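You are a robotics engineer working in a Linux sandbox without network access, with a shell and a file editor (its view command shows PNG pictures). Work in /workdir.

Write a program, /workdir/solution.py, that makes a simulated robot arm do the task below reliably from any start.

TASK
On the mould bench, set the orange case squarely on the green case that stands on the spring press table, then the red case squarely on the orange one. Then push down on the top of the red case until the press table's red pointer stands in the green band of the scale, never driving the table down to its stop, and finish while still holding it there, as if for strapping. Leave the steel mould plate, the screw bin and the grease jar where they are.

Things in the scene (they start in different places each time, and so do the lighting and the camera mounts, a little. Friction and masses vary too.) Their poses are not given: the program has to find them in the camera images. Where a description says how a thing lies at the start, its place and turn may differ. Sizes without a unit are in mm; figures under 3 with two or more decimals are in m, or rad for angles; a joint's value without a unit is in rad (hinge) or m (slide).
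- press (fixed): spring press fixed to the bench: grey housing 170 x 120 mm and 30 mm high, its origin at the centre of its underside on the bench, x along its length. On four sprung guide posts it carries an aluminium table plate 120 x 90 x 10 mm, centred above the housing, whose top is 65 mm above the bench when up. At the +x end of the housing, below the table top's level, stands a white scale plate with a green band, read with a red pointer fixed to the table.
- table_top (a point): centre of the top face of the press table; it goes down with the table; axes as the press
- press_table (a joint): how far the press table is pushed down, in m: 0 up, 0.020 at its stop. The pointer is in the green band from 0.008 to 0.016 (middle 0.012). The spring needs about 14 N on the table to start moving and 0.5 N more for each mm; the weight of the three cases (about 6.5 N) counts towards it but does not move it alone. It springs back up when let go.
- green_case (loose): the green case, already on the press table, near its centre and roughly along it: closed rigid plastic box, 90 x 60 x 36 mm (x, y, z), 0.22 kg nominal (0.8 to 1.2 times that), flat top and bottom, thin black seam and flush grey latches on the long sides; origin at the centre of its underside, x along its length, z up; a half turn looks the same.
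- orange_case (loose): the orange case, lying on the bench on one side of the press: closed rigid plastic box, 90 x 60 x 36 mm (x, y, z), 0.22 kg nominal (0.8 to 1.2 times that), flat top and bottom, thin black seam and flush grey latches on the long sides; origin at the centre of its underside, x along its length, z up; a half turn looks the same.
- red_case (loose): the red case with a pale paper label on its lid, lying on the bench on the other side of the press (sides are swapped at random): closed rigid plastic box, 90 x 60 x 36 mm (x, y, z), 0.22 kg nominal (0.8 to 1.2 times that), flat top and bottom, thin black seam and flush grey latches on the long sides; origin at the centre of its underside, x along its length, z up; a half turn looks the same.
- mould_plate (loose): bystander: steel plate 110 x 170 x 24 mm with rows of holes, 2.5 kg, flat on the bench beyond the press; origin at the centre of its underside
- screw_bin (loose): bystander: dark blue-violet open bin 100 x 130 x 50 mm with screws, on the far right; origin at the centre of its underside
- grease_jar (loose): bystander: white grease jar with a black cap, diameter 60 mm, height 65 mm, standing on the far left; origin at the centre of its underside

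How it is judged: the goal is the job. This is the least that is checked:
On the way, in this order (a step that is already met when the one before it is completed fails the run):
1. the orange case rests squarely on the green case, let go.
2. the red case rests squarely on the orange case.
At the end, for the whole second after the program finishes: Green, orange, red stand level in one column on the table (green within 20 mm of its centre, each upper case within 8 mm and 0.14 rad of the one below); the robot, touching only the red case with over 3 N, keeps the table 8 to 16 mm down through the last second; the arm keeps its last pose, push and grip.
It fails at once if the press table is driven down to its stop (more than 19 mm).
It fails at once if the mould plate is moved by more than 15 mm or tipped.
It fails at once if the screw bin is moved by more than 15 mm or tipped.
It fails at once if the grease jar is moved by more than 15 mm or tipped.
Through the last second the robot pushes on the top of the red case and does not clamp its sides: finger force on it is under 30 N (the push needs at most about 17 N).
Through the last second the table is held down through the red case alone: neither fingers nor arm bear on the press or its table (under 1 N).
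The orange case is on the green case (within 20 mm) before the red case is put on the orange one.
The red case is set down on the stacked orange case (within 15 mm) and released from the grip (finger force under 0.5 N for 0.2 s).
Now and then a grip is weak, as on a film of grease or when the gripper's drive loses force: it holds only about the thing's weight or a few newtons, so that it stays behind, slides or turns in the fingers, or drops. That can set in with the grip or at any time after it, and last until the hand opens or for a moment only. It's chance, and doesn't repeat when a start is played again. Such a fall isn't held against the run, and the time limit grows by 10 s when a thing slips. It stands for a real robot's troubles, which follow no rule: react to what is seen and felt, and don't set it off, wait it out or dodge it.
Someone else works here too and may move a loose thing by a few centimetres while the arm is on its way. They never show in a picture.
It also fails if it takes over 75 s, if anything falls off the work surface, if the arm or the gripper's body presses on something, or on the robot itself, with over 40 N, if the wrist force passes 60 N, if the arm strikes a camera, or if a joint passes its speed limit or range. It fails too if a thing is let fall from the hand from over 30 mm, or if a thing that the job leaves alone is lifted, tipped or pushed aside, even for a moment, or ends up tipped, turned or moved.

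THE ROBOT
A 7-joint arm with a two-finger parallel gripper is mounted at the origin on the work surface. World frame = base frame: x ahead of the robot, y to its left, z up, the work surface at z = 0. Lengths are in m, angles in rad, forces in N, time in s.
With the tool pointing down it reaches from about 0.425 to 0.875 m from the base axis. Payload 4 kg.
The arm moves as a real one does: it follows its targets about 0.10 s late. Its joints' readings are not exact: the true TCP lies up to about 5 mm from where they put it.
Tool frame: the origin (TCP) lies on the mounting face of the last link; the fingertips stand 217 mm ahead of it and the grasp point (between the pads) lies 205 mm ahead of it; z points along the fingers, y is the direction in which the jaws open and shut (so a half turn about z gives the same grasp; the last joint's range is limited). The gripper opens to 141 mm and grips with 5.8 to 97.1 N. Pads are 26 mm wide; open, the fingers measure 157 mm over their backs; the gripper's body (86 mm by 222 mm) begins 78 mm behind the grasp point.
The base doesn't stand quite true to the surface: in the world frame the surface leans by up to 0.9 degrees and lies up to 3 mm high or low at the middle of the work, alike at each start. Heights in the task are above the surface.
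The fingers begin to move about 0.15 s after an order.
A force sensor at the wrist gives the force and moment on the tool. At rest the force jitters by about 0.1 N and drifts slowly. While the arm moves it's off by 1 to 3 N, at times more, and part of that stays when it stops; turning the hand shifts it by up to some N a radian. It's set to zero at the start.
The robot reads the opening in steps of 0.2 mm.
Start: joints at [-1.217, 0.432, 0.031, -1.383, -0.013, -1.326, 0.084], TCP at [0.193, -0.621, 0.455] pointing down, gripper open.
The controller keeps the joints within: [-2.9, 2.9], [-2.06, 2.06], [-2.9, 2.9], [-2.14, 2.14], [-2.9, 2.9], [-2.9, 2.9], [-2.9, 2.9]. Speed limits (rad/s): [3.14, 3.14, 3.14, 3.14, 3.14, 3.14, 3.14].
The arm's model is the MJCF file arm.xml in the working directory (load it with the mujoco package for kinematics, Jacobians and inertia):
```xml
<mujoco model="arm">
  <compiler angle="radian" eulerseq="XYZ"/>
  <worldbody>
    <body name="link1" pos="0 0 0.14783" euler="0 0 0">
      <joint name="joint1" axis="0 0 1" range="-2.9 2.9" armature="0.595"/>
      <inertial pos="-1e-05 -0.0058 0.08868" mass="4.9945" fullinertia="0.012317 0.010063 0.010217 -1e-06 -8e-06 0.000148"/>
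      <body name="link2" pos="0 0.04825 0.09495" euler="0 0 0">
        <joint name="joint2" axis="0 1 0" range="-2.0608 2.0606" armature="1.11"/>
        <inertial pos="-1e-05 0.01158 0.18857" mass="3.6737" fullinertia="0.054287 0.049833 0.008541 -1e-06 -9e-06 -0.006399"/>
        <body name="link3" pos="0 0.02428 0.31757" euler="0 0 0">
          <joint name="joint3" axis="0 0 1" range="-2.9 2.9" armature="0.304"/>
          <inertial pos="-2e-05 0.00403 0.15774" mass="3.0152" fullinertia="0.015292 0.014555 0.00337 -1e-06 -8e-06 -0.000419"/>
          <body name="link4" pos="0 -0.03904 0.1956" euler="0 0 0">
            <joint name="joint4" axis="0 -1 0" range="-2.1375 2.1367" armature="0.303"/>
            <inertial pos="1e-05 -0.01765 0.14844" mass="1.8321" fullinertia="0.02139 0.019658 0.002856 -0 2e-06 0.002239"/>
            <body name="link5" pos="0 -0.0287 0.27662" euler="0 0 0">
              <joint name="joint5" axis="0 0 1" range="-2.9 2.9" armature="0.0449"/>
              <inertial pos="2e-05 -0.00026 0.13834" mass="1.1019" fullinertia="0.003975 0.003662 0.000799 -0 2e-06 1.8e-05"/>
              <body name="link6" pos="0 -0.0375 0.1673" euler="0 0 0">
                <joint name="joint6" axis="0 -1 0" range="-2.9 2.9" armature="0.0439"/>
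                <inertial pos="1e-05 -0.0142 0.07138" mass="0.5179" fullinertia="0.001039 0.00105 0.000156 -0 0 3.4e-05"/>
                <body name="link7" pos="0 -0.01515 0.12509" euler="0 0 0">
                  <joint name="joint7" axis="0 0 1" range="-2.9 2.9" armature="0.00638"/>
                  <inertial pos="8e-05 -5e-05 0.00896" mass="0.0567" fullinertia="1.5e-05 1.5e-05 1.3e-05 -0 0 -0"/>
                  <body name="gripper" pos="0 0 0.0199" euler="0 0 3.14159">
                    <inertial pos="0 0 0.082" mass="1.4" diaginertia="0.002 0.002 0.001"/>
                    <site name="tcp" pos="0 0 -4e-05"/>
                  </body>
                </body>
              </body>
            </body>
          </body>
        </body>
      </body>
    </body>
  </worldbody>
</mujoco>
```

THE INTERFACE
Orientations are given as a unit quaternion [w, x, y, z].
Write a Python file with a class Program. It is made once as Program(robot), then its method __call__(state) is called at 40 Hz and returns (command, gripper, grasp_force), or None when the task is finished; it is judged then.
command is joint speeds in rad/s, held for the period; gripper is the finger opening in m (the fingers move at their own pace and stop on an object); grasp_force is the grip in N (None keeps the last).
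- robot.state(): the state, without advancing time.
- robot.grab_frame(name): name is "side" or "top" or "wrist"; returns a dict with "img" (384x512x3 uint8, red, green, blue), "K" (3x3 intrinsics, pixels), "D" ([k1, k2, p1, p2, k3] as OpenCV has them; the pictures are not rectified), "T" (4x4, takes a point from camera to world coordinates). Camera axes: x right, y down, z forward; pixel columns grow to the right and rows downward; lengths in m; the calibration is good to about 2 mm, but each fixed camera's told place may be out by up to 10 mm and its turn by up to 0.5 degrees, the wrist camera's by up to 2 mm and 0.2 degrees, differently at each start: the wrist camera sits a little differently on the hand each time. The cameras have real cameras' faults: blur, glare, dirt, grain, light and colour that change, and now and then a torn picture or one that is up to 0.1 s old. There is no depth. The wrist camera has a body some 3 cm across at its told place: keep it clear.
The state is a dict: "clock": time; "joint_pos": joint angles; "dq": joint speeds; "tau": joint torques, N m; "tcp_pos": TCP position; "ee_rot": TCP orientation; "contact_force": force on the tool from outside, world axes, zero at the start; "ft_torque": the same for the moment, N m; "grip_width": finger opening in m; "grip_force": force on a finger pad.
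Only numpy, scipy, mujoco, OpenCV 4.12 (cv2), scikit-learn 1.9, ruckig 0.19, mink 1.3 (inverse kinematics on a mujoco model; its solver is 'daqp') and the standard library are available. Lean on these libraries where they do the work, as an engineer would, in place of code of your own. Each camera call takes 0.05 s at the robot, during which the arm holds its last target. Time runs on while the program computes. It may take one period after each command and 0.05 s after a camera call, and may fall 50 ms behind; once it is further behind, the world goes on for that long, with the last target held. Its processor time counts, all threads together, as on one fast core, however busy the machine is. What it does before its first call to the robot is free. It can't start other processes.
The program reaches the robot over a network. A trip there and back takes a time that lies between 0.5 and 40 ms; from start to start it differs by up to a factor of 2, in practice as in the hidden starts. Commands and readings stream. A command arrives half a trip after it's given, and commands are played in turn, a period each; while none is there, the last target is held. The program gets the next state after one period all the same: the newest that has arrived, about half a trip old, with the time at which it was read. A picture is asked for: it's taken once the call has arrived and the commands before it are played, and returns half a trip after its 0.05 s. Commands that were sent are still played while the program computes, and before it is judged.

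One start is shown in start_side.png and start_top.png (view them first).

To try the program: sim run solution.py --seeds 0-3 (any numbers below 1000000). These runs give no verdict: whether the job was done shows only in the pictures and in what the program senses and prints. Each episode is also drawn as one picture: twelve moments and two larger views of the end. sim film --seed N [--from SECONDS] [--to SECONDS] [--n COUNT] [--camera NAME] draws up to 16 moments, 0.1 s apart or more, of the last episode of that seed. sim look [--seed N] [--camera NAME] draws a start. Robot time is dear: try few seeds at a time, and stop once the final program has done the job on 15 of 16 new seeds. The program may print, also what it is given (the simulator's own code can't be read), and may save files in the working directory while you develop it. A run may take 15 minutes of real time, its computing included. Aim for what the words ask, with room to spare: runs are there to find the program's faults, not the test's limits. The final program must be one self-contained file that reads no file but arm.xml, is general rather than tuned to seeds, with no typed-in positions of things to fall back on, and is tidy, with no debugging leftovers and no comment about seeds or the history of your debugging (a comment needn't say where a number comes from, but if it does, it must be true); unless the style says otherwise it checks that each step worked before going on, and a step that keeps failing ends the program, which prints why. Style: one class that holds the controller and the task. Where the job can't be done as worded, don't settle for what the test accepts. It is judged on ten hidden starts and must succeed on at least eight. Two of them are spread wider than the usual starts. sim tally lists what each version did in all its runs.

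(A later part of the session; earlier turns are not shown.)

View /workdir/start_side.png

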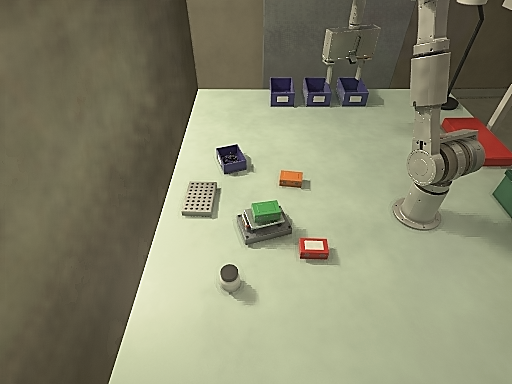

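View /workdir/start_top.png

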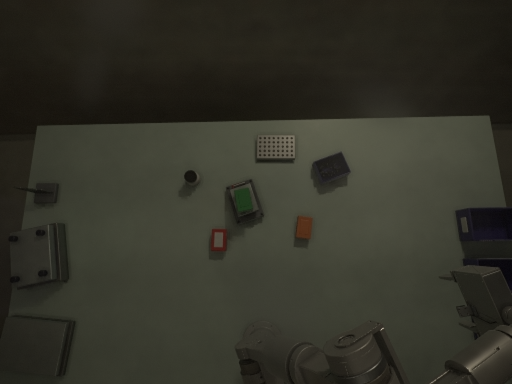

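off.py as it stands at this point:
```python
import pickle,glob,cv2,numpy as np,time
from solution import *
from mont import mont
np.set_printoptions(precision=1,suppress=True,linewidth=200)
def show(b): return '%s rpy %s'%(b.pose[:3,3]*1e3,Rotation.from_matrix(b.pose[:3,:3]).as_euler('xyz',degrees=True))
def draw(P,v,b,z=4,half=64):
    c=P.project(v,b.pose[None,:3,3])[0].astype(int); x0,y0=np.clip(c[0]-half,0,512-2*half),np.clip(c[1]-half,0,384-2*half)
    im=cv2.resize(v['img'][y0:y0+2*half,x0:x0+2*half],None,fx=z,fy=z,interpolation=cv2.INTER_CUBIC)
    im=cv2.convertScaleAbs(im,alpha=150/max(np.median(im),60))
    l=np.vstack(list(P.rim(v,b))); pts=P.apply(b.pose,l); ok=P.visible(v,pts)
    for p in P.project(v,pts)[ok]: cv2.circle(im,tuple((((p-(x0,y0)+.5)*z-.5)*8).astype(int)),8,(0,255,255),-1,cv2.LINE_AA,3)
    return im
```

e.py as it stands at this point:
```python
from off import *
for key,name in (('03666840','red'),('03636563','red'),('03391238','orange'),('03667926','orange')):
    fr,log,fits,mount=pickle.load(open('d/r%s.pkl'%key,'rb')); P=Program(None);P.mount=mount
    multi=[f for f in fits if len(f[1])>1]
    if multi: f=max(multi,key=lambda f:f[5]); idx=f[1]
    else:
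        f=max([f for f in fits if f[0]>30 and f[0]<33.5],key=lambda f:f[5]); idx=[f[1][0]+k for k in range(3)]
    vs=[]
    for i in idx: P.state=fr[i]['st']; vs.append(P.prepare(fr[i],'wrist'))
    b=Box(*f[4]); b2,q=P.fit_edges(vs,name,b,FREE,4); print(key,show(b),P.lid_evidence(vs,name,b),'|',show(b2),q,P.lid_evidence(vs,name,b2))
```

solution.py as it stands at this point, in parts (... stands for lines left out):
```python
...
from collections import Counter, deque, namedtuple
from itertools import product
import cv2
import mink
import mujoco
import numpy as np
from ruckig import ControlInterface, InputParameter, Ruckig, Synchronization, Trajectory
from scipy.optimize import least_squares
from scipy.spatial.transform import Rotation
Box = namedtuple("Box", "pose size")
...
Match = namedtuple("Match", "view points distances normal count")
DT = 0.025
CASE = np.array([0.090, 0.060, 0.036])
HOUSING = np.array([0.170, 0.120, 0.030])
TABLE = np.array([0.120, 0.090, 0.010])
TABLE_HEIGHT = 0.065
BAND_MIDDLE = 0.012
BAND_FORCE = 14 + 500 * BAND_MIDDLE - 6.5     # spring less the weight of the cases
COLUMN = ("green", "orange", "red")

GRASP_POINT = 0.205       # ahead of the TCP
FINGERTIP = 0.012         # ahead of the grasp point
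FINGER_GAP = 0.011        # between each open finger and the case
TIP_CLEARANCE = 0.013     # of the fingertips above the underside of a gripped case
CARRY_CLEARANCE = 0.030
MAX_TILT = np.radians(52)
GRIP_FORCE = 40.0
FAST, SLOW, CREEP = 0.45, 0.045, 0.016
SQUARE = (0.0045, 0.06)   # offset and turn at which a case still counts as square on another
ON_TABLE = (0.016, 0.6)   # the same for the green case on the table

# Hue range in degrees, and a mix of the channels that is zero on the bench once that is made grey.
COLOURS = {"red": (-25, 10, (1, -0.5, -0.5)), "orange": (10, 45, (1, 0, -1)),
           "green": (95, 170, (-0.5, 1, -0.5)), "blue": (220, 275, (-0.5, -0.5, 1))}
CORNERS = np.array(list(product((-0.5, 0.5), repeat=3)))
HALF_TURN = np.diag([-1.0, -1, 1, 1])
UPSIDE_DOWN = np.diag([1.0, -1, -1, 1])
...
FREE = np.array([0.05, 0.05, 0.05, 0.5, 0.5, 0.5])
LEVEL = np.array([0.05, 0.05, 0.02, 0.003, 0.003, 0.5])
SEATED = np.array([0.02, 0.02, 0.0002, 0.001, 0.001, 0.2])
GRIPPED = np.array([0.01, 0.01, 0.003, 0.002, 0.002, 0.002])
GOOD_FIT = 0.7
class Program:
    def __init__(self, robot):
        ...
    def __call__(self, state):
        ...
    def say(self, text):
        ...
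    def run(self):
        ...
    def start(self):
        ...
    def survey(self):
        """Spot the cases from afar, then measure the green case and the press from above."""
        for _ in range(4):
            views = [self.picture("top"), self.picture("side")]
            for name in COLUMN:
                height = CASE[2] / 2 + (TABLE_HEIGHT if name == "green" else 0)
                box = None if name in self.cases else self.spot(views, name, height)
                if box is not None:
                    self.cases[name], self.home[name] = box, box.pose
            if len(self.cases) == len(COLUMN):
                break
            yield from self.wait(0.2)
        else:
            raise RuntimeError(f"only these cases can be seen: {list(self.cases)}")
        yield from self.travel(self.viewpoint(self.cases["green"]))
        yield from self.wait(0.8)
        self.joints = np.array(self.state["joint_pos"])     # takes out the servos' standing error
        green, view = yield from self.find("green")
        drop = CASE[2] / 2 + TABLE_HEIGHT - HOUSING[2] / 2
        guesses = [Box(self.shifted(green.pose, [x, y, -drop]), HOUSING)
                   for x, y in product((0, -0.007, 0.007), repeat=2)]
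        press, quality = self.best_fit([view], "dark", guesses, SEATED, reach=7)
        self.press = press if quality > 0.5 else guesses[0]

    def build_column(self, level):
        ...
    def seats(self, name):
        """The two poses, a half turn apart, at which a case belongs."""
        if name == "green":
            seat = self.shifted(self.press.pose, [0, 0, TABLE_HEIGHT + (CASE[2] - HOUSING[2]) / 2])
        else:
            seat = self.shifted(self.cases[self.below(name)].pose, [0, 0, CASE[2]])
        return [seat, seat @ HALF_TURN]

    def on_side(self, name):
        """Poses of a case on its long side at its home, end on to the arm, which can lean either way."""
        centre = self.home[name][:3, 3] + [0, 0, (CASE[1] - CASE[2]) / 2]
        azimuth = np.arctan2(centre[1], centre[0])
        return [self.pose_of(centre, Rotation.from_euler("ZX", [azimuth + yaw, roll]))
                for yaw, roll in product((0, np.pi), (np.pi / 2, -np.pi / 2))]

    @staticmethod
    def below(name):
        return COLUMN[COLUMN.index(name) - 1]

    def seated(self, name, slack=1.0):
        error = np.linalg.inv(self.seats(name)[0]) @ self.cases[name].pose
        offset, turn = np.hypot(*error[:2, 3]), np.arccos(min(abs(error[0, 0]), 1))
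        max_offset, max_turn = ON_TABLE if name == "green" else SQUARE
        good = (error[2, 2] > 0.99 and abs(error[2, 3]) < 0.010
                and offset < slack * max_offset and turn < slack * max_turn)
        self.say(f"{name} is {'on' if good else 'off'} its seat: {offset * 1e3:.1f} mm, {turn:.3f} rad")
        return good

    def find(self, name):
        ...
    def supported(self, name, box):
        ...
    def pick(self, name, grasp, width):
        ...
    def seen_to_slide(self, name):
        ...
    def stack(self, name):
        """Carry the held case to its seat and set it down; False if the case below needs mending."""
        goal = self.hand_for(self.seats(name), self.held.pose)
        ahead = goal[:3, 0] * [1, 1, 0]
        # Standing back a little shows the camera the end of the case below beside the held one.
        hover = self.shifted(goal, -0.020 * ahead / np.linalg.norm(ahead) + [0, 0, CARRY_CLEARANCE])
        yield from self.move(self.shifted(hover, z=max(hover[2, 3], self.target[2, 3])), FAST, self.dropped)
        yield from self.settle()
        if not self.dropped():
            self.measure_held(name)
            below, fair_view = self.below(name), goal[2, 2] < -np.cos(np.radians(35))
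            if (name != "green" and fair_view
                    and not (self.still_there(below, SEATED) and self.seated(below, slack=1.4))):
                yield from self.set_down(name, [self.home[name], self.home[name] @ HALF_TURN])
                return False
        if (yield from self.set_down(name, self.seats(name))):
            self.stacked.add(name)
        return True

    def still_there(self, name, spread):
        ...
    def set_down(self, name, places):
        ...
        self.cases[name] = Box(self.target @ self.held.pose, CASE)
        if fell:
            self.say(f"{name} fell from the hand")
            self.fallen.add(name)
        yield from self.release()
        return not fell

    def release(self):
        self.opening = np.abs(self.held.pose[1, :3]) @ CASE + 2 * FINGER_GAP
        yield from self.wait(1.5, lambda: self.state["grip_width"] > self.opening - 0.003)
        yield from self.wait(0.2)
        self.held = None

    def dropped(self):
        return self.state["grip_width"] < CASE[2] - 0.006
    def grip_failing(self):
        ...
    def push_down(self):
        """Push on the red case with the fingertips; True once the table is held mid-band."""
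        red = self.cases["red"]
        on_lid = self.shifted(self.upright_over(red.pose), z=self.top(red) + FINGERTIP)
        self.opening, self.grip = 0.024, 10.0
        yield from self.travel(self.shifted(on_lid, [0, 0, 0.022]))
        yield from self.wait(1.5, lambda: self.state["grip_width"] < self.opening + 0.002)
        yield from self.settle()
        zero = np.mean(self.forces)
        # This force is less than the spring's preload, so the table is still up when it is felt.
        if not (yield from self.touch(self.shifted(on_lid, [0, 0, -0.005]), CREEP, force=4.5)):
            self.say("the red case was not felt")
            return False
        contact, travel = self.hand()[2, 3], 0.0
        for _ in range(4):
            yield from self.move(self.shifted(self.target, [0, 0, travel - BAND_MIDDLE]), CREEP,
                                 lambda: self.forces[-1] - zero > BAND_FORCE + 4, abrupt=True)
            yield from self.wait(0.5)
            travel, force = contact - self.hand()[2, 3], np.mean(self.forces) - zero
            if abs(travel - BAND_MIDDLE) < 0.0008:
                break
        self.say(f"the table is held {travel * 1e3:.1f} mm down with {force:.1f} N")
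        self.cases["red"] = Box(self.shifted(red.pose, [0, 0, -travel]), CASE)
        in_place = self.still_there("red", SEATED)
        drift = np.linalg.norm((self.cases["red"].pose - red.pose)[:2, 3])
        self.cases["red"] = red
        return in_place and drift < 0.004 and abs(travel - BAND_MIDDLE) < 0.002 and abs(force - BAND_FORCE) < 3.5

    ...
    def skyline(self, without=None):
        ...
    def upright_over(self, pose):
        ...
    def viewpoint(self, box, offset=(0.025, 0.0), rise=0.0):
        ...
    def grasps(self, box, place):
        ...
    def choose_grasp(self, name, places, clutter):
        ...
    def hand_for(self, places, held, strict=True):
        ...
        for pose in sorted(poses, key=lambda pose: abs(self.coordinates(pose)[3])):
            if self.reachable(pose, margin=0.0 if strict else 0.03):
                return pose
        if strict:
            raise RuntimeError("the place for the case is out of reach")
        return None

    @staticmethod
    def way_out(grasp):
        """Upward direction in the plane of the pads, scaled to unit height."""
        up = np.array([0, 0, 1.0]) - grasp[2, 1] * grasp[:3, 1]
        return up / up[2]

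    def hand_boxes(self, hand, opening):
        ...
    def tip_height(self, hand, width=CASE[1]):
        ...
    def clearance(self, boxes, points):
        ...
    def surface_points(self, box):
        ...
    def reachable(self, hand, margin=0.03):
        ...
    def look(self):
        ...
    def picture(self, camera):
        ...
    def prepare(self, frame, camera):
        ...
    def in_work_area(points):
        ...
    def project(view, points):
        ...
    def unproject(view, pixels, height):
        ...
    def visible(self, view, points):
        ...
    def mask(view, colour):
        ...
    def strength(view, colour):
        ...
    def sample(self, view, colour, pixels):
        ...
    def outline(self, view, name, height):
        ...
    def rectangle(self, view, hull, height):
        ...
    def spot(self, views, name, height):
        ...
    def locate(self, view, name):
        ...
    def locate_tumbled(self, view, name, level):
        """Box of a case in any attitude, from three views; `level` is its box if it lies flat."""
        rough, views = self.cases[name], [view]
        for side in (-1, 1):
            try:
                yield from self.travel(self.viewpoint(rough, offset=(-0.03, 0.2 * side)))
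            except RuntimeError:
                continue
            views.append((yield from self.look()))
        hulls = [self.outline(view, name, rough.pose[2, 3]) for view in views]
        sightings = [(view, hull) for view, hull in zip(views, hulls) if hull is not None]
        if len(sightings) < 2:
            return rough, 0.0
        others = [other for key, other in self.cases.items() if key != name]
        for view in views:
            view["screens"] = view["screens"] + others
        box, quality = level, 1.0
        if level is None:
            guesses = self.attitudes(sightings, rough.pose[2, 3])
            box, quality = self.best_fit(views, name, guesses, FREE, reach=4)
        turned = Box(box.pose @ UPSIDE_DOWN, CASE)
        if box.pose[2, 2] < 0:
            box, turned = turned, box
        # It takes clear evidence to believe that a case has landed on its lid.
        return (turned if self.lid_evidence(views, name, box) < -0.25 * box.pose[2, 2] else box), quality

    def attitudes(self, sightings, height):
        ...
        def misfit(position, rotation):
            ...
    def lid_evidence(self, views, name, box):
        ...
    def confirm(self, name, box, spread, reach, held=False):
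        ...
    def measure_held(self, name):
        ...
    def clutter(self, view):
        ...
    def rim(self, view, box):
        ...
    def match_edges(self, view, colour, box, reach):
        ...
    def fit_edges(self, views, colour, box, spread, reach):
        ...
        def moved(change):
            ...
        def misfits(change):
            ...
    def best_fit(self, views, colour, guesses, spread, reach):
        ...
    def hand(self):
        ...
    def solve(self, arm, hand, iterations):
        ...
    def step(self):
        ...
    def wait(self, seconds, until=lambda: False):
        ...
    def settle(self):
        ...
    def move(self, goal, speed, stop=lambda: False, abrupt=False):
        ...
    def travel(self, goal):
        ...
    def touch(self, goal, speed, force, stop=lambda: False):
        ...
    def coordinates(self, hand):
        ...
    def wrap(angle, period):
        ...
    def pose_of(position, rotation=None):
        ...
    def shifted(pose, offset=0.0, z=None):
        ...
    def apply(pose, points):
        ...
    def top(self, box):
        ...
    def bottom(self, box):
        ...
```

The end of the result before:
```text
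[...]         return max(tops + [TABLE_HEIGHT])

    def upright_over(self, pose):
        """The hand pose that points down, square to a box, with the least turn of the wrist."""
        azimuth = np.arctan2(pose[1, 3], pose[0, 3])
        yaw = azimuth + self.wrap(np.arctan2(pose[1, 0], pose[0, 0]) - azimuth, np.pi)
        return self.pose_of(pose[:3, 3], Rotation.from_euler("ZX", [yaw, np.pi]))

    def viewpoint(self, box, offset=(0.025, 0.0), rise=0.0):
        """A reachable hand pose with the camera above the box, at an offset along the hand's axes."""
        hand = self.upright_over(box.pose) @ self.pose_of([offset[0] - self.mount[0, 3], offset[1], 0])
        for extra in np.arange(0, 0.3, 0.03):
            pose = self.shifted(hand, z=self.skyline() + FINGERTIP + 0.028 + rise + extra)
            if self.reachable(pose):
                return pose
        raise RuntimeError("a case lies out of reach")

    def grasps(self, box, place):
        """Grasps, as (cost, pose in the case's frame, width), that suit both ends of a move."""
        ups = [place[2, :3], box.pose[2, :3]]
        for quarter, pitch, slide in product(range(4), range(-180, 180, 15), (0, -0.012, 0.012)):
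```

```bash
cd /workdir; cat > e.py <<'E'
from off import *
import os
ims=[]
for n in sorted(glob.glob('d/r*.pkl'),key=os.path.getmtime):
    fr,log,fits,mount=pickle.load(open(n,'rb')); P=Program(None);P.mount=mount
    used={i for f in fits if len(f[1])==1 for i in f[1]}
    for i in range(2,len(fr)-3):
        if i in used and all(fr[i+k]['name']=='wrist' and i+k not in used for k in (1,2)):
            f=max([f for f in fits if f[1]==[i]],key=lambda f:f[5])
            if f[5]<.7 or f[2]!='orange': continue
            vs=[]
            for k in range(3): P.state=fr[i+k]['st']; vs.append(P.prepare(fr[i+k],'wrist'))
            b=Box(*f[4]); b2,q=P.fit_edges(vs,'orange',b,LEVEL,4)
            print(n,'%.2f'%P.lid_evidence(vs,'orange',b),(b2.pose-b.pose)[:3,3]*1e3,'%.2f'%q,'%.2f'%P.lid_evidence(vs,'orange',b2), [round(P.lid_evidence(vs,'orange',Box(P.shifted(b.pose,[0,0,dz]),CASE)),2) for dz in (.002,.004,.006)])
            ims+=[draw(P,v,b2,3,55) for v in vs[1:]]
mont(ims,'m0.png',6)
E
python e.py
```

View /workdir/m0.png

```text
d/r03328517.pkl 0.03 [0.6 0.2 1.4] 0.93 0.13 [np.float64(0.1), np.float64(0.08), np.float64(0.07)]
d/r03533634.pkl -0.09 [0.2 0.2 1.2] 0.77 0.03 [np.float64(0.09), np.float64(0.15), np.float64(0.11)]
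d/r03512247.pkl 0.08 [ 0.5 -0.3  1.5] 0.80 0.21 [np.float64(0.16), np.float64(0.18), np.float64(0.11)]
d/r03407811.pkl -0.29 [0.3 0.6 2.6] 0.84 -0.32 [np.float64(-0.34), np.float64(-0.41), np.float64(-0.44)]
```

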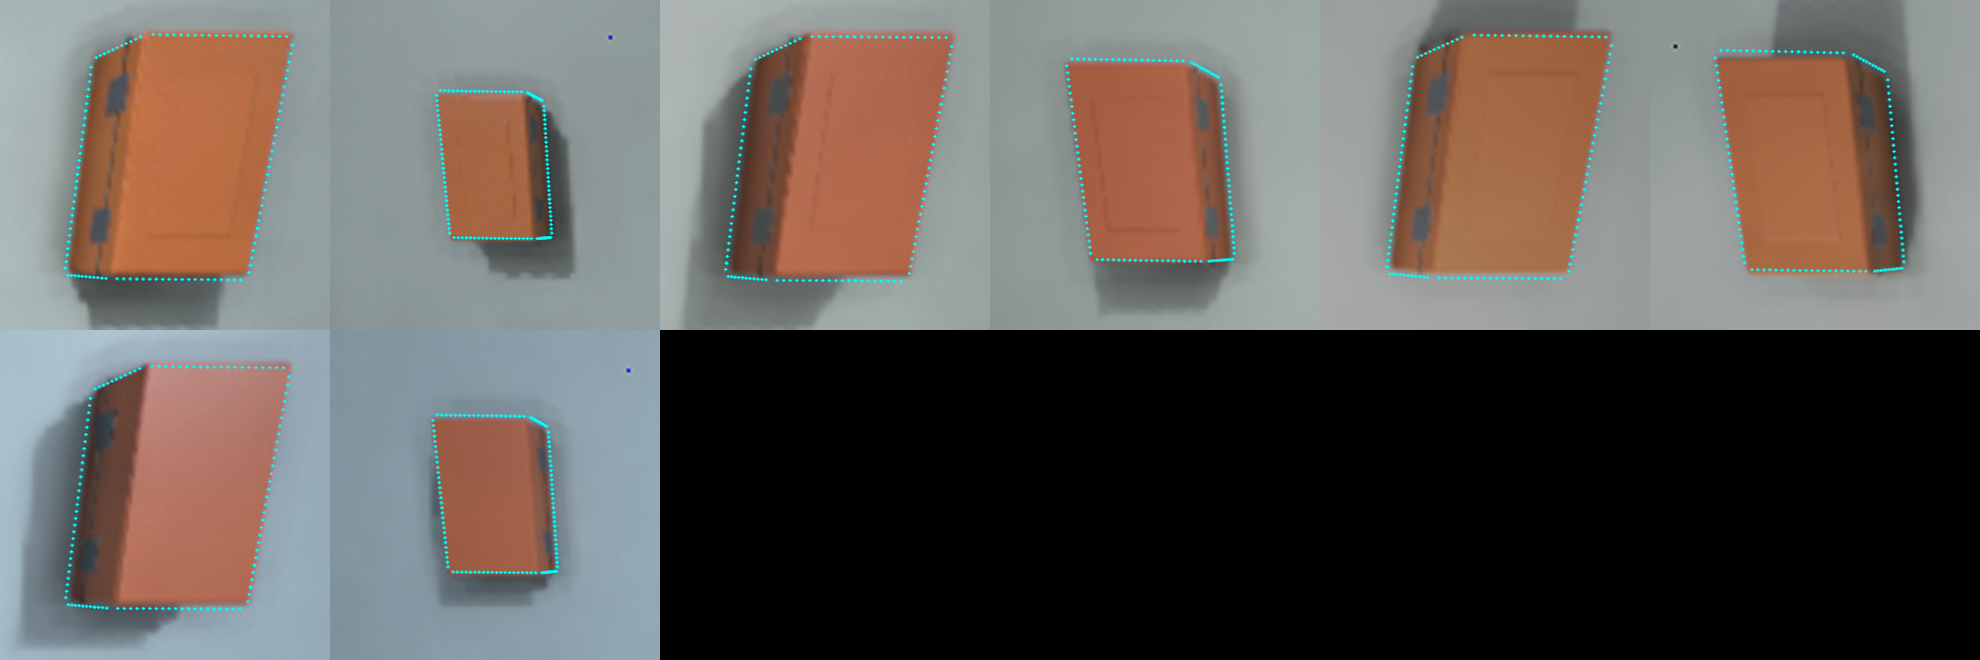

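```bash
cd /workdir; python - <<'E'
s=open('solution.py').read()
def between(a,b,new):
    global s
    i=s.index(a); j=s.index(b,i); s=s[:i]+new+s[j:]
def rep(a,b):
    global s
    assert s.count(a)==1,(a,s.count(a)); s=s.replace(a,b)
between('        box, quality = level, 1.0','        turned = Box','''        if level is None:
            guesses = self.attitudes(sightings, rough.pose[2, 3])
            box, quality = self.best_fit(views, name, guesses, FREE, reach=4)
        else:
            box, quality = self.fit_edges(views, name, level, LEVEL, reach=4)[0], 1.0
''')
rep("< -0.25 * box.pose[2, 2]","< -0.2 * box.pose[2, 2]")
between('        for _ in range(4):\n            views = [self.picture("top")','            for name in COLUMN','''        for attempt in range(4):
            views = [self.picture("top"), self.picture("side")]
            if attempt > 1:
                overview = self.pose_of([MID_REACH, 0, 0.35], Rotation.from_euler("X", np.pi))
                yield from self.move(overview, FAST)
                views.append((yield from self.look()))
''')
rep("MAX_TILT = ","MID_REACH = 0.65\nMAX_TILT = ")
between('            below, fair_view','        if (yield from self.set_down(name, self.seats','''            fair_view = goal[2, 2] < -np.cos(np.radians(35))
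            if name in BELOW and fair_view and not (self.still_there(BELOW[name], SEATED)
                                                    and self.seated(BELOW[name], slack=1.4)):
                yield from self.set_down(name, [self.home[name], self.home[name] @ HALF_TURN])
                return False
''')
between('    @staticmethod\n    def below','    def seated','')
rep("self.below(name)","BELOW[name]")
rep('COLUMN = ("green", "orange", "red")\n','COLUMN = ("green", "orange", "red")\nBELOW = dict(zip(COLUMN[1:], COLUMN))\n')
rep("/ 2.4, 1)","/ MAX_JOINT_SPEED, 1)")
rep("FAST, SLOW, CREEP","MAX_JOINT_SPEED = 2.2\nFAST, SLOW, CREEP")
rep('''    def seated(self, name, slack=1.0):
''','''    def seated(self, name, slack=1.0):
        """Whether a case, as last measured, sits squarely where it belongs."""
''')
rep('''    def release(self):
''','''    def release(self):
        """Open the fingers just clear of the held case."""
''')
open('solution.py','w').write(s)
E
sed -n '395,$p' solution.py; python -m pyflakes solution.py 2>&1 | head; awk 'length>115' solution.py
```

```text
        hand = self.upright_over(box.pose) @ self.pose_of([offset[0] - self.mount[0, 3], offset[1], 0])
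        for extra in np.arange(0, 0.3, 0.03):
            pose = self.shifted(hand, z=self.skyline() + FINGERTIP + 0.028 + rise + extra)
            if self.reachable(pose):
                return pose
        raise RuntimeError("a case lies out of reach")

    def grasps(self, box, place):
        """Grasps, as (cost, pose in the case's frame, width), that suit both ends of a move."""
        ups = [place[2, :3], box.pose[2, :3]]
        for quarter, pitch, slide in product(range(4), range(-180, 180, 15), (0, -0.012, 0.012)):
            turn = Rotation.from_euler("ZYX", [90 * quarter, pitch, 180], degrees=True)
            grasp = self.pose_of(turn.apply([slide, 0, 0]), turn)
            tilts = np.arccos(np.clip(-(ups @ grasp[:3, 2]), -1, 1))
            if tilts.max() > MAX_TILT:
                continue
            width = CASE[(quarter + 1) % 2]
            for pose, up in zip((place, box.pose), ups):
                lack = self.bottom(Box(pose, CASE)) + TIP_CLEARANCE - self.tip_height(pose @ grasp, width)
                grasp = self.shifted(grasp, up * max(lack, 0))
            if abs(grasp[:3, 3] @ grasp[:3, 1]) < 0.008:
                grasp = self.shifted(grasp, -(grasp[:3, 3] @ grasp[:3, 1]) * grasp[:3, 1])
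                yield 1.5 * (quarter % 2) + 3 * tilts.sum() + 250 * np.linalg.norm(grasp[:3, 3]), grasp, width

    def choose_grasp(self, name, places, clutter):
        """The plainest reachable grasp that keeps the hand clear, as (pose, width), or None."""
        box = self.cases[name]
        table = Box(self.shifted(self.press.pose, [0, 0, TABLE_HEIGHT - (HOUSING[2] + TABLE[2]) / 2]), TABLE)
        others = [other for key, other in self.cases.items() if key != name]
        solids = np.vstack([self.surface_points(solid) for solid in [self.press, table, *others]])
        options = [(cost + 0.5 * abs(self.coordinates(box.pose @ grasp)[3]), grasp, width)
                   for place in places[:2] for cost, grasp, width in self.grasps(box, place)]
        best, least = None, np.inf
        for cost, grasp, width in sorted(options, key=lambda option: option[0]):
            if cost > least:
                break
            ends = [box.pose @ grasp, self.hand_for(places, np.linalg.inv(grasp), strict=False)]
            if ends[1] is None or not self.reachable(ends[0]):
                continue
            parts = [part for hand in ends for part in self.hand_boxes(hand, width + 2 * FINGER_GAP)]
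            room = self.clearance(parts, solids)
            cost += 1000 * max(0.012 - room, 0) + 600 * max(0.008 - self.clearance(parts, clutter), 0)
            if room > 0.002 and cost < least:
                best, least = (ends[0], width), cost
        return best

    def hand_for(self, places, held, strict=True):
        """The reachable hand pose with the least wrist turn that brings a held case to a place."""
        poses = [place @ np.linalg.inv(held) for place in places]
        for pose in sorted(poses, key=lambda pose: abs(self.coordinates(pose)[3])):
            if self.reachable(pose, margin=0.0 if strict else 0.03):
                return pose
        if strict:
            raise RuntimeError("the place for the case is out of reach")
        return None

    @staticmethod
    def way_out(grasp):
        """Upward direction in the plane of the pads, scaled to unit height."""
        up = np.array([0, 0, 1.0]) - grasp[2, 1] * grasp[:3, 1]
        return up / up[2]

    def hand_boxes(self, hand, opening):
        """The two fingers, the gripper's body and the camera."""
        parts = [([0, side * (opening / 2 + 0.004), -0.033], [0.026, 0.008, 0.090]) for side in (-1, 1)]
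        parts += [([0, 0, -0.141], [0.086, 0.222, 0.126]), (self.mount[:3, 3], [0.04, 0.04, 0.04])]
        return [Box(hand @ self.pose_of(centre), np.array(size)) for centre, size in parts]

    def tip_height(self, hand, width=CASE[1]):
        """Height of the lowest corner of the fingers, open for a case of that width."""
        return min(map(self.bottom, self.hand_boxes(hand, width + 2 * FINGER_GAP)[:2]))

    def clearance(self, boxes, points):
        """Least signed distance from the boxes to the points."""
        least = np.inf
        for box in boxes:
            beyond = np.abs(self.apply(np.linalg.inv(box.pose), points)) - box.size / 2
            distance = np.linalg.norm(np.maximum(beyond, 0), axis=1) + np.minimum(beyond.max(1), 0)
            least = distance.min(initial=least)
        return least

    def surface_points(self, box):
        axes = [np.linspace(-0.5, 0.5, int(length / 0.008) + 2) for length in box.size]
        grid = np.stack(np.meshgrid(*axes), -1).reshape(-1, 3)
        return self.apply(box.pose, grid[np.abs(grid).max(1) == 0.5] * box.size)

    def reachable(self, hand, margin=0.03):
        """Whether the arm gets there elbow up, clear of its joint limits and of a straight wrist."""
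        _, azimuth, _, yaw, _, _ = self.coordinates(hand)
        if abs(yaw) > 2.5 - margin or hand[2, 2] > -np.cos(MAX_TILT + 0.1 - margin):
            return False
        arm = mink.Configuration(self.model, np.array([azimuth, 0.6, 0, -1.6, 0, -0.94, -yaw]))
        self.solve(arm, hand, 8)
        return (np.linalg.norm(self.tool_task.compute_error(arm)) < 0.001 and abs(arm.q[2]) < 0.3
                and -2.11 + margin < arm.q[3] < -0.3 - margin and arm.q[5] < -0.25 - margin
                and np.abs(arm.q[[4, 6]]).max() < 2.75 - margin)

    # ---------------------------------------------------------------- vision

    def look(self):
        yield from self.settle()
        return self.picture("wrist")

    def picture(self, camera):
        return self.prepare(self.robot.grab_frame(camera), camera)

    def prepare(self, frame, camera):
        """Scale a frame's colours so that the bench is 1, 1, 1, and note what is in the way."""
        view = dict(frame, wrist=camera == "wrist")
        view["hand"] = view["T"] @ np.linalg.inv(self.mount) if view["wrist"] else self.hand()
        view["screens"] = self.hand_boxes(view["hand"], self.state["grip_width"])[:2 if view["wrist"] else 3]
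        pixels = np.mgrid[4:512:8, 4:384:8].reshape(2, -1).T
        points = self.unproject(view, pixels, 0.0)
        pixels = pixels[self.in_work_area(points) & self.visible(view, points)]
        bench = np.median(view["img"][pixels[:, 1], pixels[:, 0]], axis=0)
        view["rgb"] = view["img"].astype(np.float32) / np.maximum(bench, 1).astype(np.float32)
        view["hsv"] = cv2.cvtColor(cv2.GaussianBlur(view["rgb"], (0, 0), 1.2), cv2.COLOR_RGB2HSV)
        view["hsv"][..., 0] = (view["hsv"][..., 0] + 60) % 360 - 60
        return view

    @staticmethod
    def in_work_area(points):
        radius = np.hypot(points[..., 0], points[..., 1])
        return (radius > 0.3) & (radius < 0.95) & (points[..., 0] > 0.3 * radius)

    @staticmethod
    def project(view, points):
        local = (points - view["T"][:3, 3]) @ view["T"][:3, :3]
        return cv2.projectPoints(local, np.zeros(3), np.zeros(3), view["K"], view["D"])[0][:, 0]

    @staticmethod
    def unproject(view, pixels, height):
        rays = cv2.undistortPoints(np.asarray(pixels, float).reshape(-1, 1, 2), view["K"], view["D"])
        rays = cv2.convertPointsToHomogeneous(rays)[:, 0] @ view["T"][:3, :3].T
        return view["T"][:3, 3] + rays * (height - view["T"][2, 3]) / np.minimum(rays[:, 2:], -1e-3)

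    def visible(self, view, points):
        """Which points are hidden neither by the hand nor by the view's other screens."""
        eye = view["T"][:3, 3]
        free = np.ones(len(points), bool)
        if view["wrist"]:
            rays = (points - eye) @ view["T"][:3, :3]
            free = rays[:, 1] < 0.235 * rays[:, 2]      # the gripper's body fills the picture below
        for box in view["screens"]:
            inverse = np.linalg.inv(box.pose)
            origin, half = self.apply(inverse, eye), box.size / 2 + 0.002
            rays = self.apply(inverse, points) - origin + 1e-12
            near, far = (-half - origin) / rays, (half - origin) / rays
            enter, leave = np.minimum(near, far).max(1), np.maximum(near, far).min(1)
            free &= (enter > leave) | (enter > 1)
        return free

    @staticmethod
    def mask(view, colour):
        low, high, _ = COLOURS[colour]
        return cv2.inRange(view["hsv"], (low, 0.2, 0.15), (high, 1.0, 99.0))

    @staticmethod
    def strength(view, colour):
        """A picture that is high on things of a colour and low around them."""
        if colour not in view:
            if colour == "dark":
                image = 2 - view["rgb"][..., 1]
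            else:
                low, high, mix = COLOURS[colour]
                hue = view["hsv"][..., 0]
                weight = np.clip(np.minimum(hue - low, high - hue) / 8 + 0.5, 0, 1)
                image = np.maximum(view["rgb"] @ np.float32(mix), 0) * weight
            view[colour] = cv2.GaussianBlur(image, (0, 0), 0.8)
        return view[colour]

    def sample(self, view, colour, pixels):
        return cv2.remap(self.strength(view, colour), np.float32(pixels), None, cv2.INTER_CUBIC,
                         borderMode=cv2.BORDER_REPLICATE)

    def outline(self, view, name, height):
        """Convex outline of the largest case-sized patch of a colour in the work area, or None."""
        mask = cv2.morphologyEx(self.mask(view, name), cv2.MORPH_OPEN, np.ones((2, 2), np.uint8))
        mask = cv2.morphologyEx(mask, cv2.MORPH_CLOSE, np.ones((5, 5), np.uint8))
        best, most = None, 0.0
        for contour in cv2.findContours(mask, cv2.RETR_EXTERNAL, cv2.CHAIN_APPROX_SIMPLE)[0]:
            if cv2.contourArea(contour) < 40:
                continue
            hull = cv2.convexHull(contour)[:, 0]
            points = self.unproject(view, hull, height)
            share = cv2.contourArea(np.float32(points[:, :2])) / (CASE[0] * CASE[1])
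            if max(most, 0.25) < share < 4 and self.in_work_area(points.mean(0)):
                best, most = hull, share
        return best

    def rectangle(self, view, hull, height):
        """Level pose and length and width of an outline laid on a level plane."""
        points = self.unproject(view, hull, height)
        centre, sides, angle = cv2.minAreaRect(np.float32(points[:, :2]))
        turn = Rotation.from_euler("Z", angle + 90 * (sides[1] > sides[0]), degrees=True)
        return self.pose_of([*centre, height], turn), np.sort(sides)[::-1]

    def spot(self, views, name, height):
        """Rough box of a case from the first view that shows it, or None."""
        for view in views:
            hull = self.outline(view, name, height)
            if hull is not None:
                return Box(self.rectangle(view, hull, height)[0], CASE)
        return None

    def locate(self, view, name):
        """Box of a level case seen from above, and the quality of the fit."""
        expected = self.top(self.cases[name])
        hull = self.outline(view, name, expected)
        if hull is None:
            return None, 0.0
        eye, sides = view["T"][2, 3], self.rectangle(view, hull, expected)[1]
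        by_size = max(eye - (eye - expected) * np.sqrt(CASE[0] * CASE[1] / sides.prod()), CASE[2])
        guesses = [Box(self.shifted(self.rectangle(view, hull, height)[0], [0, 0, -CASE[2] / 2]), CASE)
                   for height in (by_size, expected)]
        last = Box(self.upright_over(self.cases[name].pose) @ UPSIDE_DOWN, CASE)
        box, quality = self.best_fit([view], name, [*guesses, last], LEVEL, reach=6)
        return (box if quality > 0.5 else guesses[0]), quality

    def locate_tumbled(self, view, name, level):
        """Box of a case in any attitude, from three views; `level` is its box if it lies flat."""
        rough, views = self.cases[name], [view]
        for side in (-1, 1):
            try:
                yield from self.travel(self.viewpoint(rough, offset=(-0.03, 0.2 * side)))
            except RuntimeError:
                continue
            views.append((yield from self.look()))
        hulls = [self.outline(view, name, rough.pose[2, 3]) for view in views]
        sightings = [(view, hull) for view, hull in zip(views, hulls) if hull is not None]
        if len(sightings) < 2:
            return rough, 0.0
        others = [other for key, other in self.cases.items() if key != name]
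        for view in views:
            view["screens"] = view["screens"] + others
        if level is None:
            guesses = self.attitudes(sightings, rough.pose[2, 3])
            box, quality = self.best_fit(views, name, guesses, FREE, reach=4)
        else:
            box, quality = self.fit_edges(views, name, level, LEVEL, reach=4)[0], 1.0
        turned = Box(box.pose @ UPSIDE_DOWN, CASE)
        if box.pose[2, 2] < 0:
            box, turned = turned, box
        # It takes clear evidence to believe that a case has landed on its lid.
        return (turned if self.lid_evidence(views, name, box) < -0.2 * box.pose[2, 2] else box), quality

    def attitudes(self, sightings, height):
        """The few boxes, each with one axis level, that best match a case's outlines."""
        angles = np.linspace(0, 2 * np.pi, 16, endpoint=False)
        directions = np.array([np.cos(angles), np.sin(angles)])

        def misfit(position, rotation):
            corners = self.apply(self.pose_of(position, rotation), CORNERS * CASE)
            return np.concatenate([(self.project(view, corners) @ directions).max(0) - (hull @ directions).max(0)
                                   for view, hull in sightings])

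        first = self.rectangle(*sightings[0], height)[0]
        heading = Rotation.from_matrix(first[:3, :3])
        centre = least_squares(misfit, first[:3, 3], args=(heading,), loss="soft_l1").x
        starts = [heading * Rotation.from_euler("ZX", [yaw, roll], degrees=True) * Rotation.from_euler(axis, np.pi / 2)
                  for yaw, roll, axis in product((0, 90), range(0, 180, 20), "xyz")]
        for start in sorted(starts, key=lambda start: np.abs(misfit(centre, start)).sum())[:5]:
            fit = least_squares(lambda x: misfit(x[:3], Rotation.from_rotvec(x[3:]) * start),
                                np.r_[centre, 0, 0, 0], x_scale=FREE, loss="cauchy", max_nfev=15).x
            yield Box(self.pose_of(fit[:3], Rotation.from_rotvec(fit[3:]) * start), CASE)

    def lid_evidence(self, views, name, box):
        """From -1 to 1: whether the lid, with the seam near it and any label on it, is on the +z side."""
        votes, weights = [0.0], [0.1]
        for view, axis, sign in product(views, range(3), (-1, 1)):
            eye = self.apply(np.linalg.inv(box.pose), view["T"][:3, 3])
            facing = (sign * eye[axis] - CASE[axis] / 2) / np.linalg.norm(eye)
            if facing < 0.3 or (axis == 2 and name != "red"):
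                continue
            along, across = [other for other in range(3) if other != axis]
            grid = np.full((25, 20, 3), sign * CASE[axis] / 2)
            grid[..., across] = np.linspace(-1, 1, 25)[:, None] * (0.012 if axis < 2 else 0.026)
            grid[..., along] = np.linspace(-0.3, 0.3, 20) * CASE[along]
            points = self.apply(box.pose, grid.reshape(-1, 3))
            if self.visible(view, points).mean() < 0.8:
                continue
            profile = self.sample(view, name, self.project(view, points).reshape(25, 20, 2)).mean(1)
            if profile.max() < 0.1:
                continue
            profile /= profile.max()
            if axis < 2:
                votes.append(profile[:11].min() - profile[-11:].min())
                weights.append(facing)
            else:
                votes.append(sign * (1 - 2 * np.clip(profile[9:16].mean(), 0, 1)))
                weights.append(3 * facing)
        return np.average(votes, weights=weights)

    def confirm(self, name, box, spread, reach, held=False):
        """Fit a box where it is expected, with fresh pictures in case one is torn."""
        for _ in range(3):
            view = self.picture("wrist")
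            if self.held is not None and not held:
                view["screens"].append(Box(view["hand"] @ self.held.pose, CASE))
            seen, quality = self.fit_edges([view], name, box, spread, reach)
            if quality > GOOD_FIT or np.isnan(quality):
                break
        return seen, quality

    def measure_held(self, name):
        """Update the held case's pose in the hand; returns the fit's quality, or zero if it is lost."""
        before = Box(self.hand() @ self.held.pose, CASE)
        for reach in (3, 10):
            box, quality = self.confirm(name, before, GRIPPED, reach, held=True)
            if quality > 0.5:
                self.held = Box(np.linalg.inv(self.hand()) @ box.pose, CASE)
                return quality
        return 0.0

    def clutter(self, view):
        """Points on the dark or blue things in a view from above: the jar's cap and the bin."""
        mask = (view["hsv"][..., 2] < 0.35) | (self.mask(view, "blue") > 0)
        mask = cv2.morphologyEx(np.uint8(mask), cv2.MORPH_OPEN, np.ones((7, 7), np.uint8))
        pixels = np.argwhere(mask[::4, ::4])[:, ::-1] * 4
        if not len(pixels):
            return np.zeros((0, 3))
        points = self.unproject(view, pixels, 0.055)
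        return points[self.visible(view, points)]

    def rim(self, view, box):
        """Points along each edge of a box's outline, in the box's frame."""
        eye = self.apply(np.linalg.inv(box.pose), view["T"][:3, 3])
        for axis, signs in product(range(3), product((-1, 1), repeat=2)):
            others = [other for other in range(3) if other != axis]
            # A face seen at a grazing angle mirrors its surroundings and shows little colour.
            facing = np.array(signs) * eye[others] - box.size[others] / 2 > 0.3 * np.linalg.norm(eye)
            if facing.sum() == 1:
                edge = np.zeros((int(box.size[axis] / 0.003), 3))
                edge[:, others] = np.array(signs) * box.size[others] / 2
                edge[:, axis] = np.linspace(-1, 1, len(edge)) * (box.size[axis] / 2 - 0.003)
                yield edge

    def match_edges(self, view, colour, box, reach):
        """Search across each visible edge of a box, `reach` pixels each way, for the colour's end."""
        matches = []
        centre = self.project(view, box.pose[None, :3, 3])[0]
        steps = np.arange(-reach - 1, reach + 1.1, 0.5)
        for local in self.rim(view, box):
            points = self.apply(box.pose, local)
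            pixels = self.project(view, points)
            normal = (pixels[-1] - pixels[0])[::-1] * [1, -1]
            normal *= np.sign(normal @ (pixels[0] - centre)) / np.linalg.norm(normal)
            keep = self.visible(view, points) & np.all((pixels > 2) & (pixels < (510, 382)), axis=1)
            if keep.sum() < 3:
                continue
            profiles = self.sample(view, colour, pixels[keep, None] + steps[:, None] * normal)
            fall = profiles[:, :-2] - profiles[:, 2:]
            least = 0.025 if colour == "dark" else max(0.02, 0.06 * np.median(profiles[:, 0]))
            crest = (fall[:, 1:-1] >= np.maximum(fall[:, :-2], fall[:, 2:])) & (fall[:, 1:-1] > least)
            # Of several steps down, prefer the one that leaves the strongest colour.
            rows, peak = np.arange(len(fall)), (crest * fall[:, 1:-1] * profiles[:, :-4] ** 2).argmax(1)
            left, middle, right = (fall[rows, peak + step] for step in range(3))
            offsets = steps[peak + 2] + 0.25 * (right - left) / np.maximum(2 * middle - left - right, 1e-6)
            found = crest[rows, peak]
            matches.append(Match(view, local[keep][found], (pixels[keep] @ normal + offsets)[found],
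                                 normal, keep.sum()))
        return matches

    def fit_edges(self, views, colour, box, spread, reach):
        """Move a box onto the edges of a colour.

        Returns it with a quality: the share of its outline that fits, marked down if a whole
        edge is missing, and NaN if too little of the box is in view to tell.
        """
        start, change = box.pose, np.zeros(6)

        def moved(change):
            return self.pose_of(start[:3, 3] + change[:3],
                                Rotation.from_rotvec(change[3:]) * Rotation.from_matrix(start[:3, :3]))

        def misfits(change):
            pose = moved(change)
            return [self.project(match.view, self.apply(pose, match.points)) @ match.normal - match.distances
                    if len(match.points) else np.zeros(0) for match in matches]

        for pixels in (reach, (reach + 2) // 2, 2):
            matches = [match for view in views for match in self.match_edges(view, colour, box, pixels)]
            counts = np.array([match.count for match in matches])
            if counts.sum() < 15:
                return box, np.nan
            change = least_squares(lambda change: np.concatenate([*misfits(change), change / spread]), change,
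                                   x_scale=spread, loss="soft_l1", f_scale=0.5, max_nfev=12).x
            box = Box(moved(change), box.size)
        single = len(views) == 1
        hits = np.array([(np.abs(misfit) < (1.0 if single else 1.5)).sum() for misfit in misfits(change)])
        worst = (hits / counts)[counts > 12].min(initial=1.0) if single else 1.0
        return box, min(hits.sum() / counts.sum(), worst + 0.3)

    def best_fit(self, views, colour, guesses, spread, reach):
        fits = [self.fit_edges(views, colour, guess, spread, reach) for guess in guesses]
        return max(fits, key=lambda fit: np.nan_to_num(fit[1]))

    # ---------------------------------------------------------------- motion

    def hand(self):
        """The measured hand pose."""
        tcp = self.pose_of(self.state["tcp_pos"], Rotation.from_quat(self.state["ee_rot"], scalar_first=True))
        return tcp @ self.pose_of([0, 0, GRASP_POINT])

    def solve(self, arm, hand, iterations):
        self.tool_task.set_target(mink.SE3.from_matrix(hand @ self.pose_of([0, 0, -GRASP_POINT])))
        for _ in range(iterations):
            speeds = mink.solve_ik(arm, [self.tool_task, self.elbow_task], DT, "daqp", 1e-4, limits=self.limits)
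            arm.integrate_inplace(speeds, DT)

    def step(self):
        """One period's command toward the hand target."""
        self.solve(self.arm, self.target, 2)
        speeds = (self.arm.q - self.joints) / DT
        speeds /= max(np.abs(speeds).max() / MAX_JOINT_SPEED, 1)
        self.joints = self.joints + speeds * DT
        return speeds

    def wait(self, seconds, until=lambda: False):
        for _ in range(round(seconds / DT)):
            if until():
                return
            yield self.step()

    def settle(self):
        """Wait until the hand has been still for longer than a picture can be old."""
        places = deque(maxlen=6)
        for _ in range(40):
            yield self.step()
            places.append(self.hand()[:3, 3])
            if len(places) == places.maxlen and np.ptp(places, axis=0).max() < 0.0004:
                return

    def move(self, goal, speed, stop=lambda: False, abrupt=False):
        """Move the hand, around the base rather than past it; True if `stop` cut the move short."""
        plan = InputParameter(6)
        plan.current_position, plan.target_position = self.coordinates(self.target), self.coordinates(goal)
        scale = np.array([1, 1 / plan.current_position[0], 1, 4, 2, 2])
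        plan.max_velocity, plan.max_acceleration, plan.max_jerk = speed * scale, 1.3 * scale, 10 * scale
        plan.synchronization = Synchronization.Phase
        path, time, stopped = Trajectory(6), 0.0, False
        Ruckig(6).calculate(plan, path)
        while time < path.duration:
            if not stopped and stop():
                if abrupt:
                    self.target = self.shifted(self.target, z=self.hand()[2, 3])
                    return True
                plan.current_position, plan.current_velocity, plan.current_acceleration = path.at_time(time)
                plan.control_interface, time, stopped = ControlInterface.Velocity, 0.0, True
                Ruckig(6).calculate(plan, path)
            time += DT
            radius, azimuth, height, yaw, pitch, roll = path.at_time(min(time, path.duration))[0]
            self.target = self.pose_of([radius * np.cos(azimuth), radius * np.sin(azimuth), height],
                                       Rotation.from_euler("ZYX", [azimuth + yaw, pitch, roll + np.pi]))
            yield self.step()
        return stopped

    def travel(self, goal):
        """Take the empty hand to a goal; unless that is straight below or above, over everything."""
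        safe = self.skyline() + FINGERTIP + 0.020
        if np.abs((goal - self.target)[:2, 3]).max() > 0.015 or np.abs(goal - self.target)[:3, :3].max() > 0.2:
            for end in (self.target, goal):
                if end[2, 3] < safe - 0.002:
                    yield from self.move(self.shifted(end, self.way_out(end) * (safe - end[2, 3])), FAST)
        yield from self.move(goal, FAST)

    def touch(self, goal, speed, force, stop=lambda: False):
        """Move down to a goal; True if that much force bore on the hand before it got there."""
        zero = np.mean(self.forces)
        return (yield from self.move(goal, speed, lambda: self.forces[-1] - zero > force or stop(), abrupt=True))

    # -------------------------------------------------------------- geometry

    def coordinates(self, hand):
        """Radius, azimuth, height, yaw from the radial direction, pitch and roll of a hand pose."""
        x, y, z = hand[:3, 3]
        yaw, pitch, roll = Rotation.from_matrix(hand[:3, :3] * [1, -1, -1]).as_euler("ZYX")
        azimuth = np.arctan2(y, x)
        return [np.hypot(x, y), azimuth, z, self.wrap(yaw - azimuth, 2 * np.pi), pitch, roll]

    @staticmethod
    def wrap(angle, period):
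        return (angle + period / 2) % period - period / 2

    @staticmethod
    def pose_of(position, rotation=None):
        pose = np.eye(4)
        pose[:3, 3] = position
        if rotation is not None:
            pose[:3, :3] = rotation.as_matrix()
        return pose

    @staticmethod
    def shifted(pose, offset=0.0, z=None):
        """A pose moved along the world's axes, and to the height z if one is given."""
        pose = pose.copy()
        pose[:3, 3] += offset
        if z is not None:
            pose[2, 3] = z
        return pose

    @staticmethod
    def apply(pose, points):
        return points @ pose[:3, :3].T + pose[:3, 3]

    def top(self, box):
        return self.apply(box.pose, CORNERS * box.size)[:, 2].max()

    def bottom(self, box):
        return self.apply(box.pose, CORNERS * box.size)[:, 2].min()
        starts = [heading * Rotation.from_euler("ZX", [yaw, roll], degrees=True) * Rotation.from_euler(axis, np.pi / 2)
```

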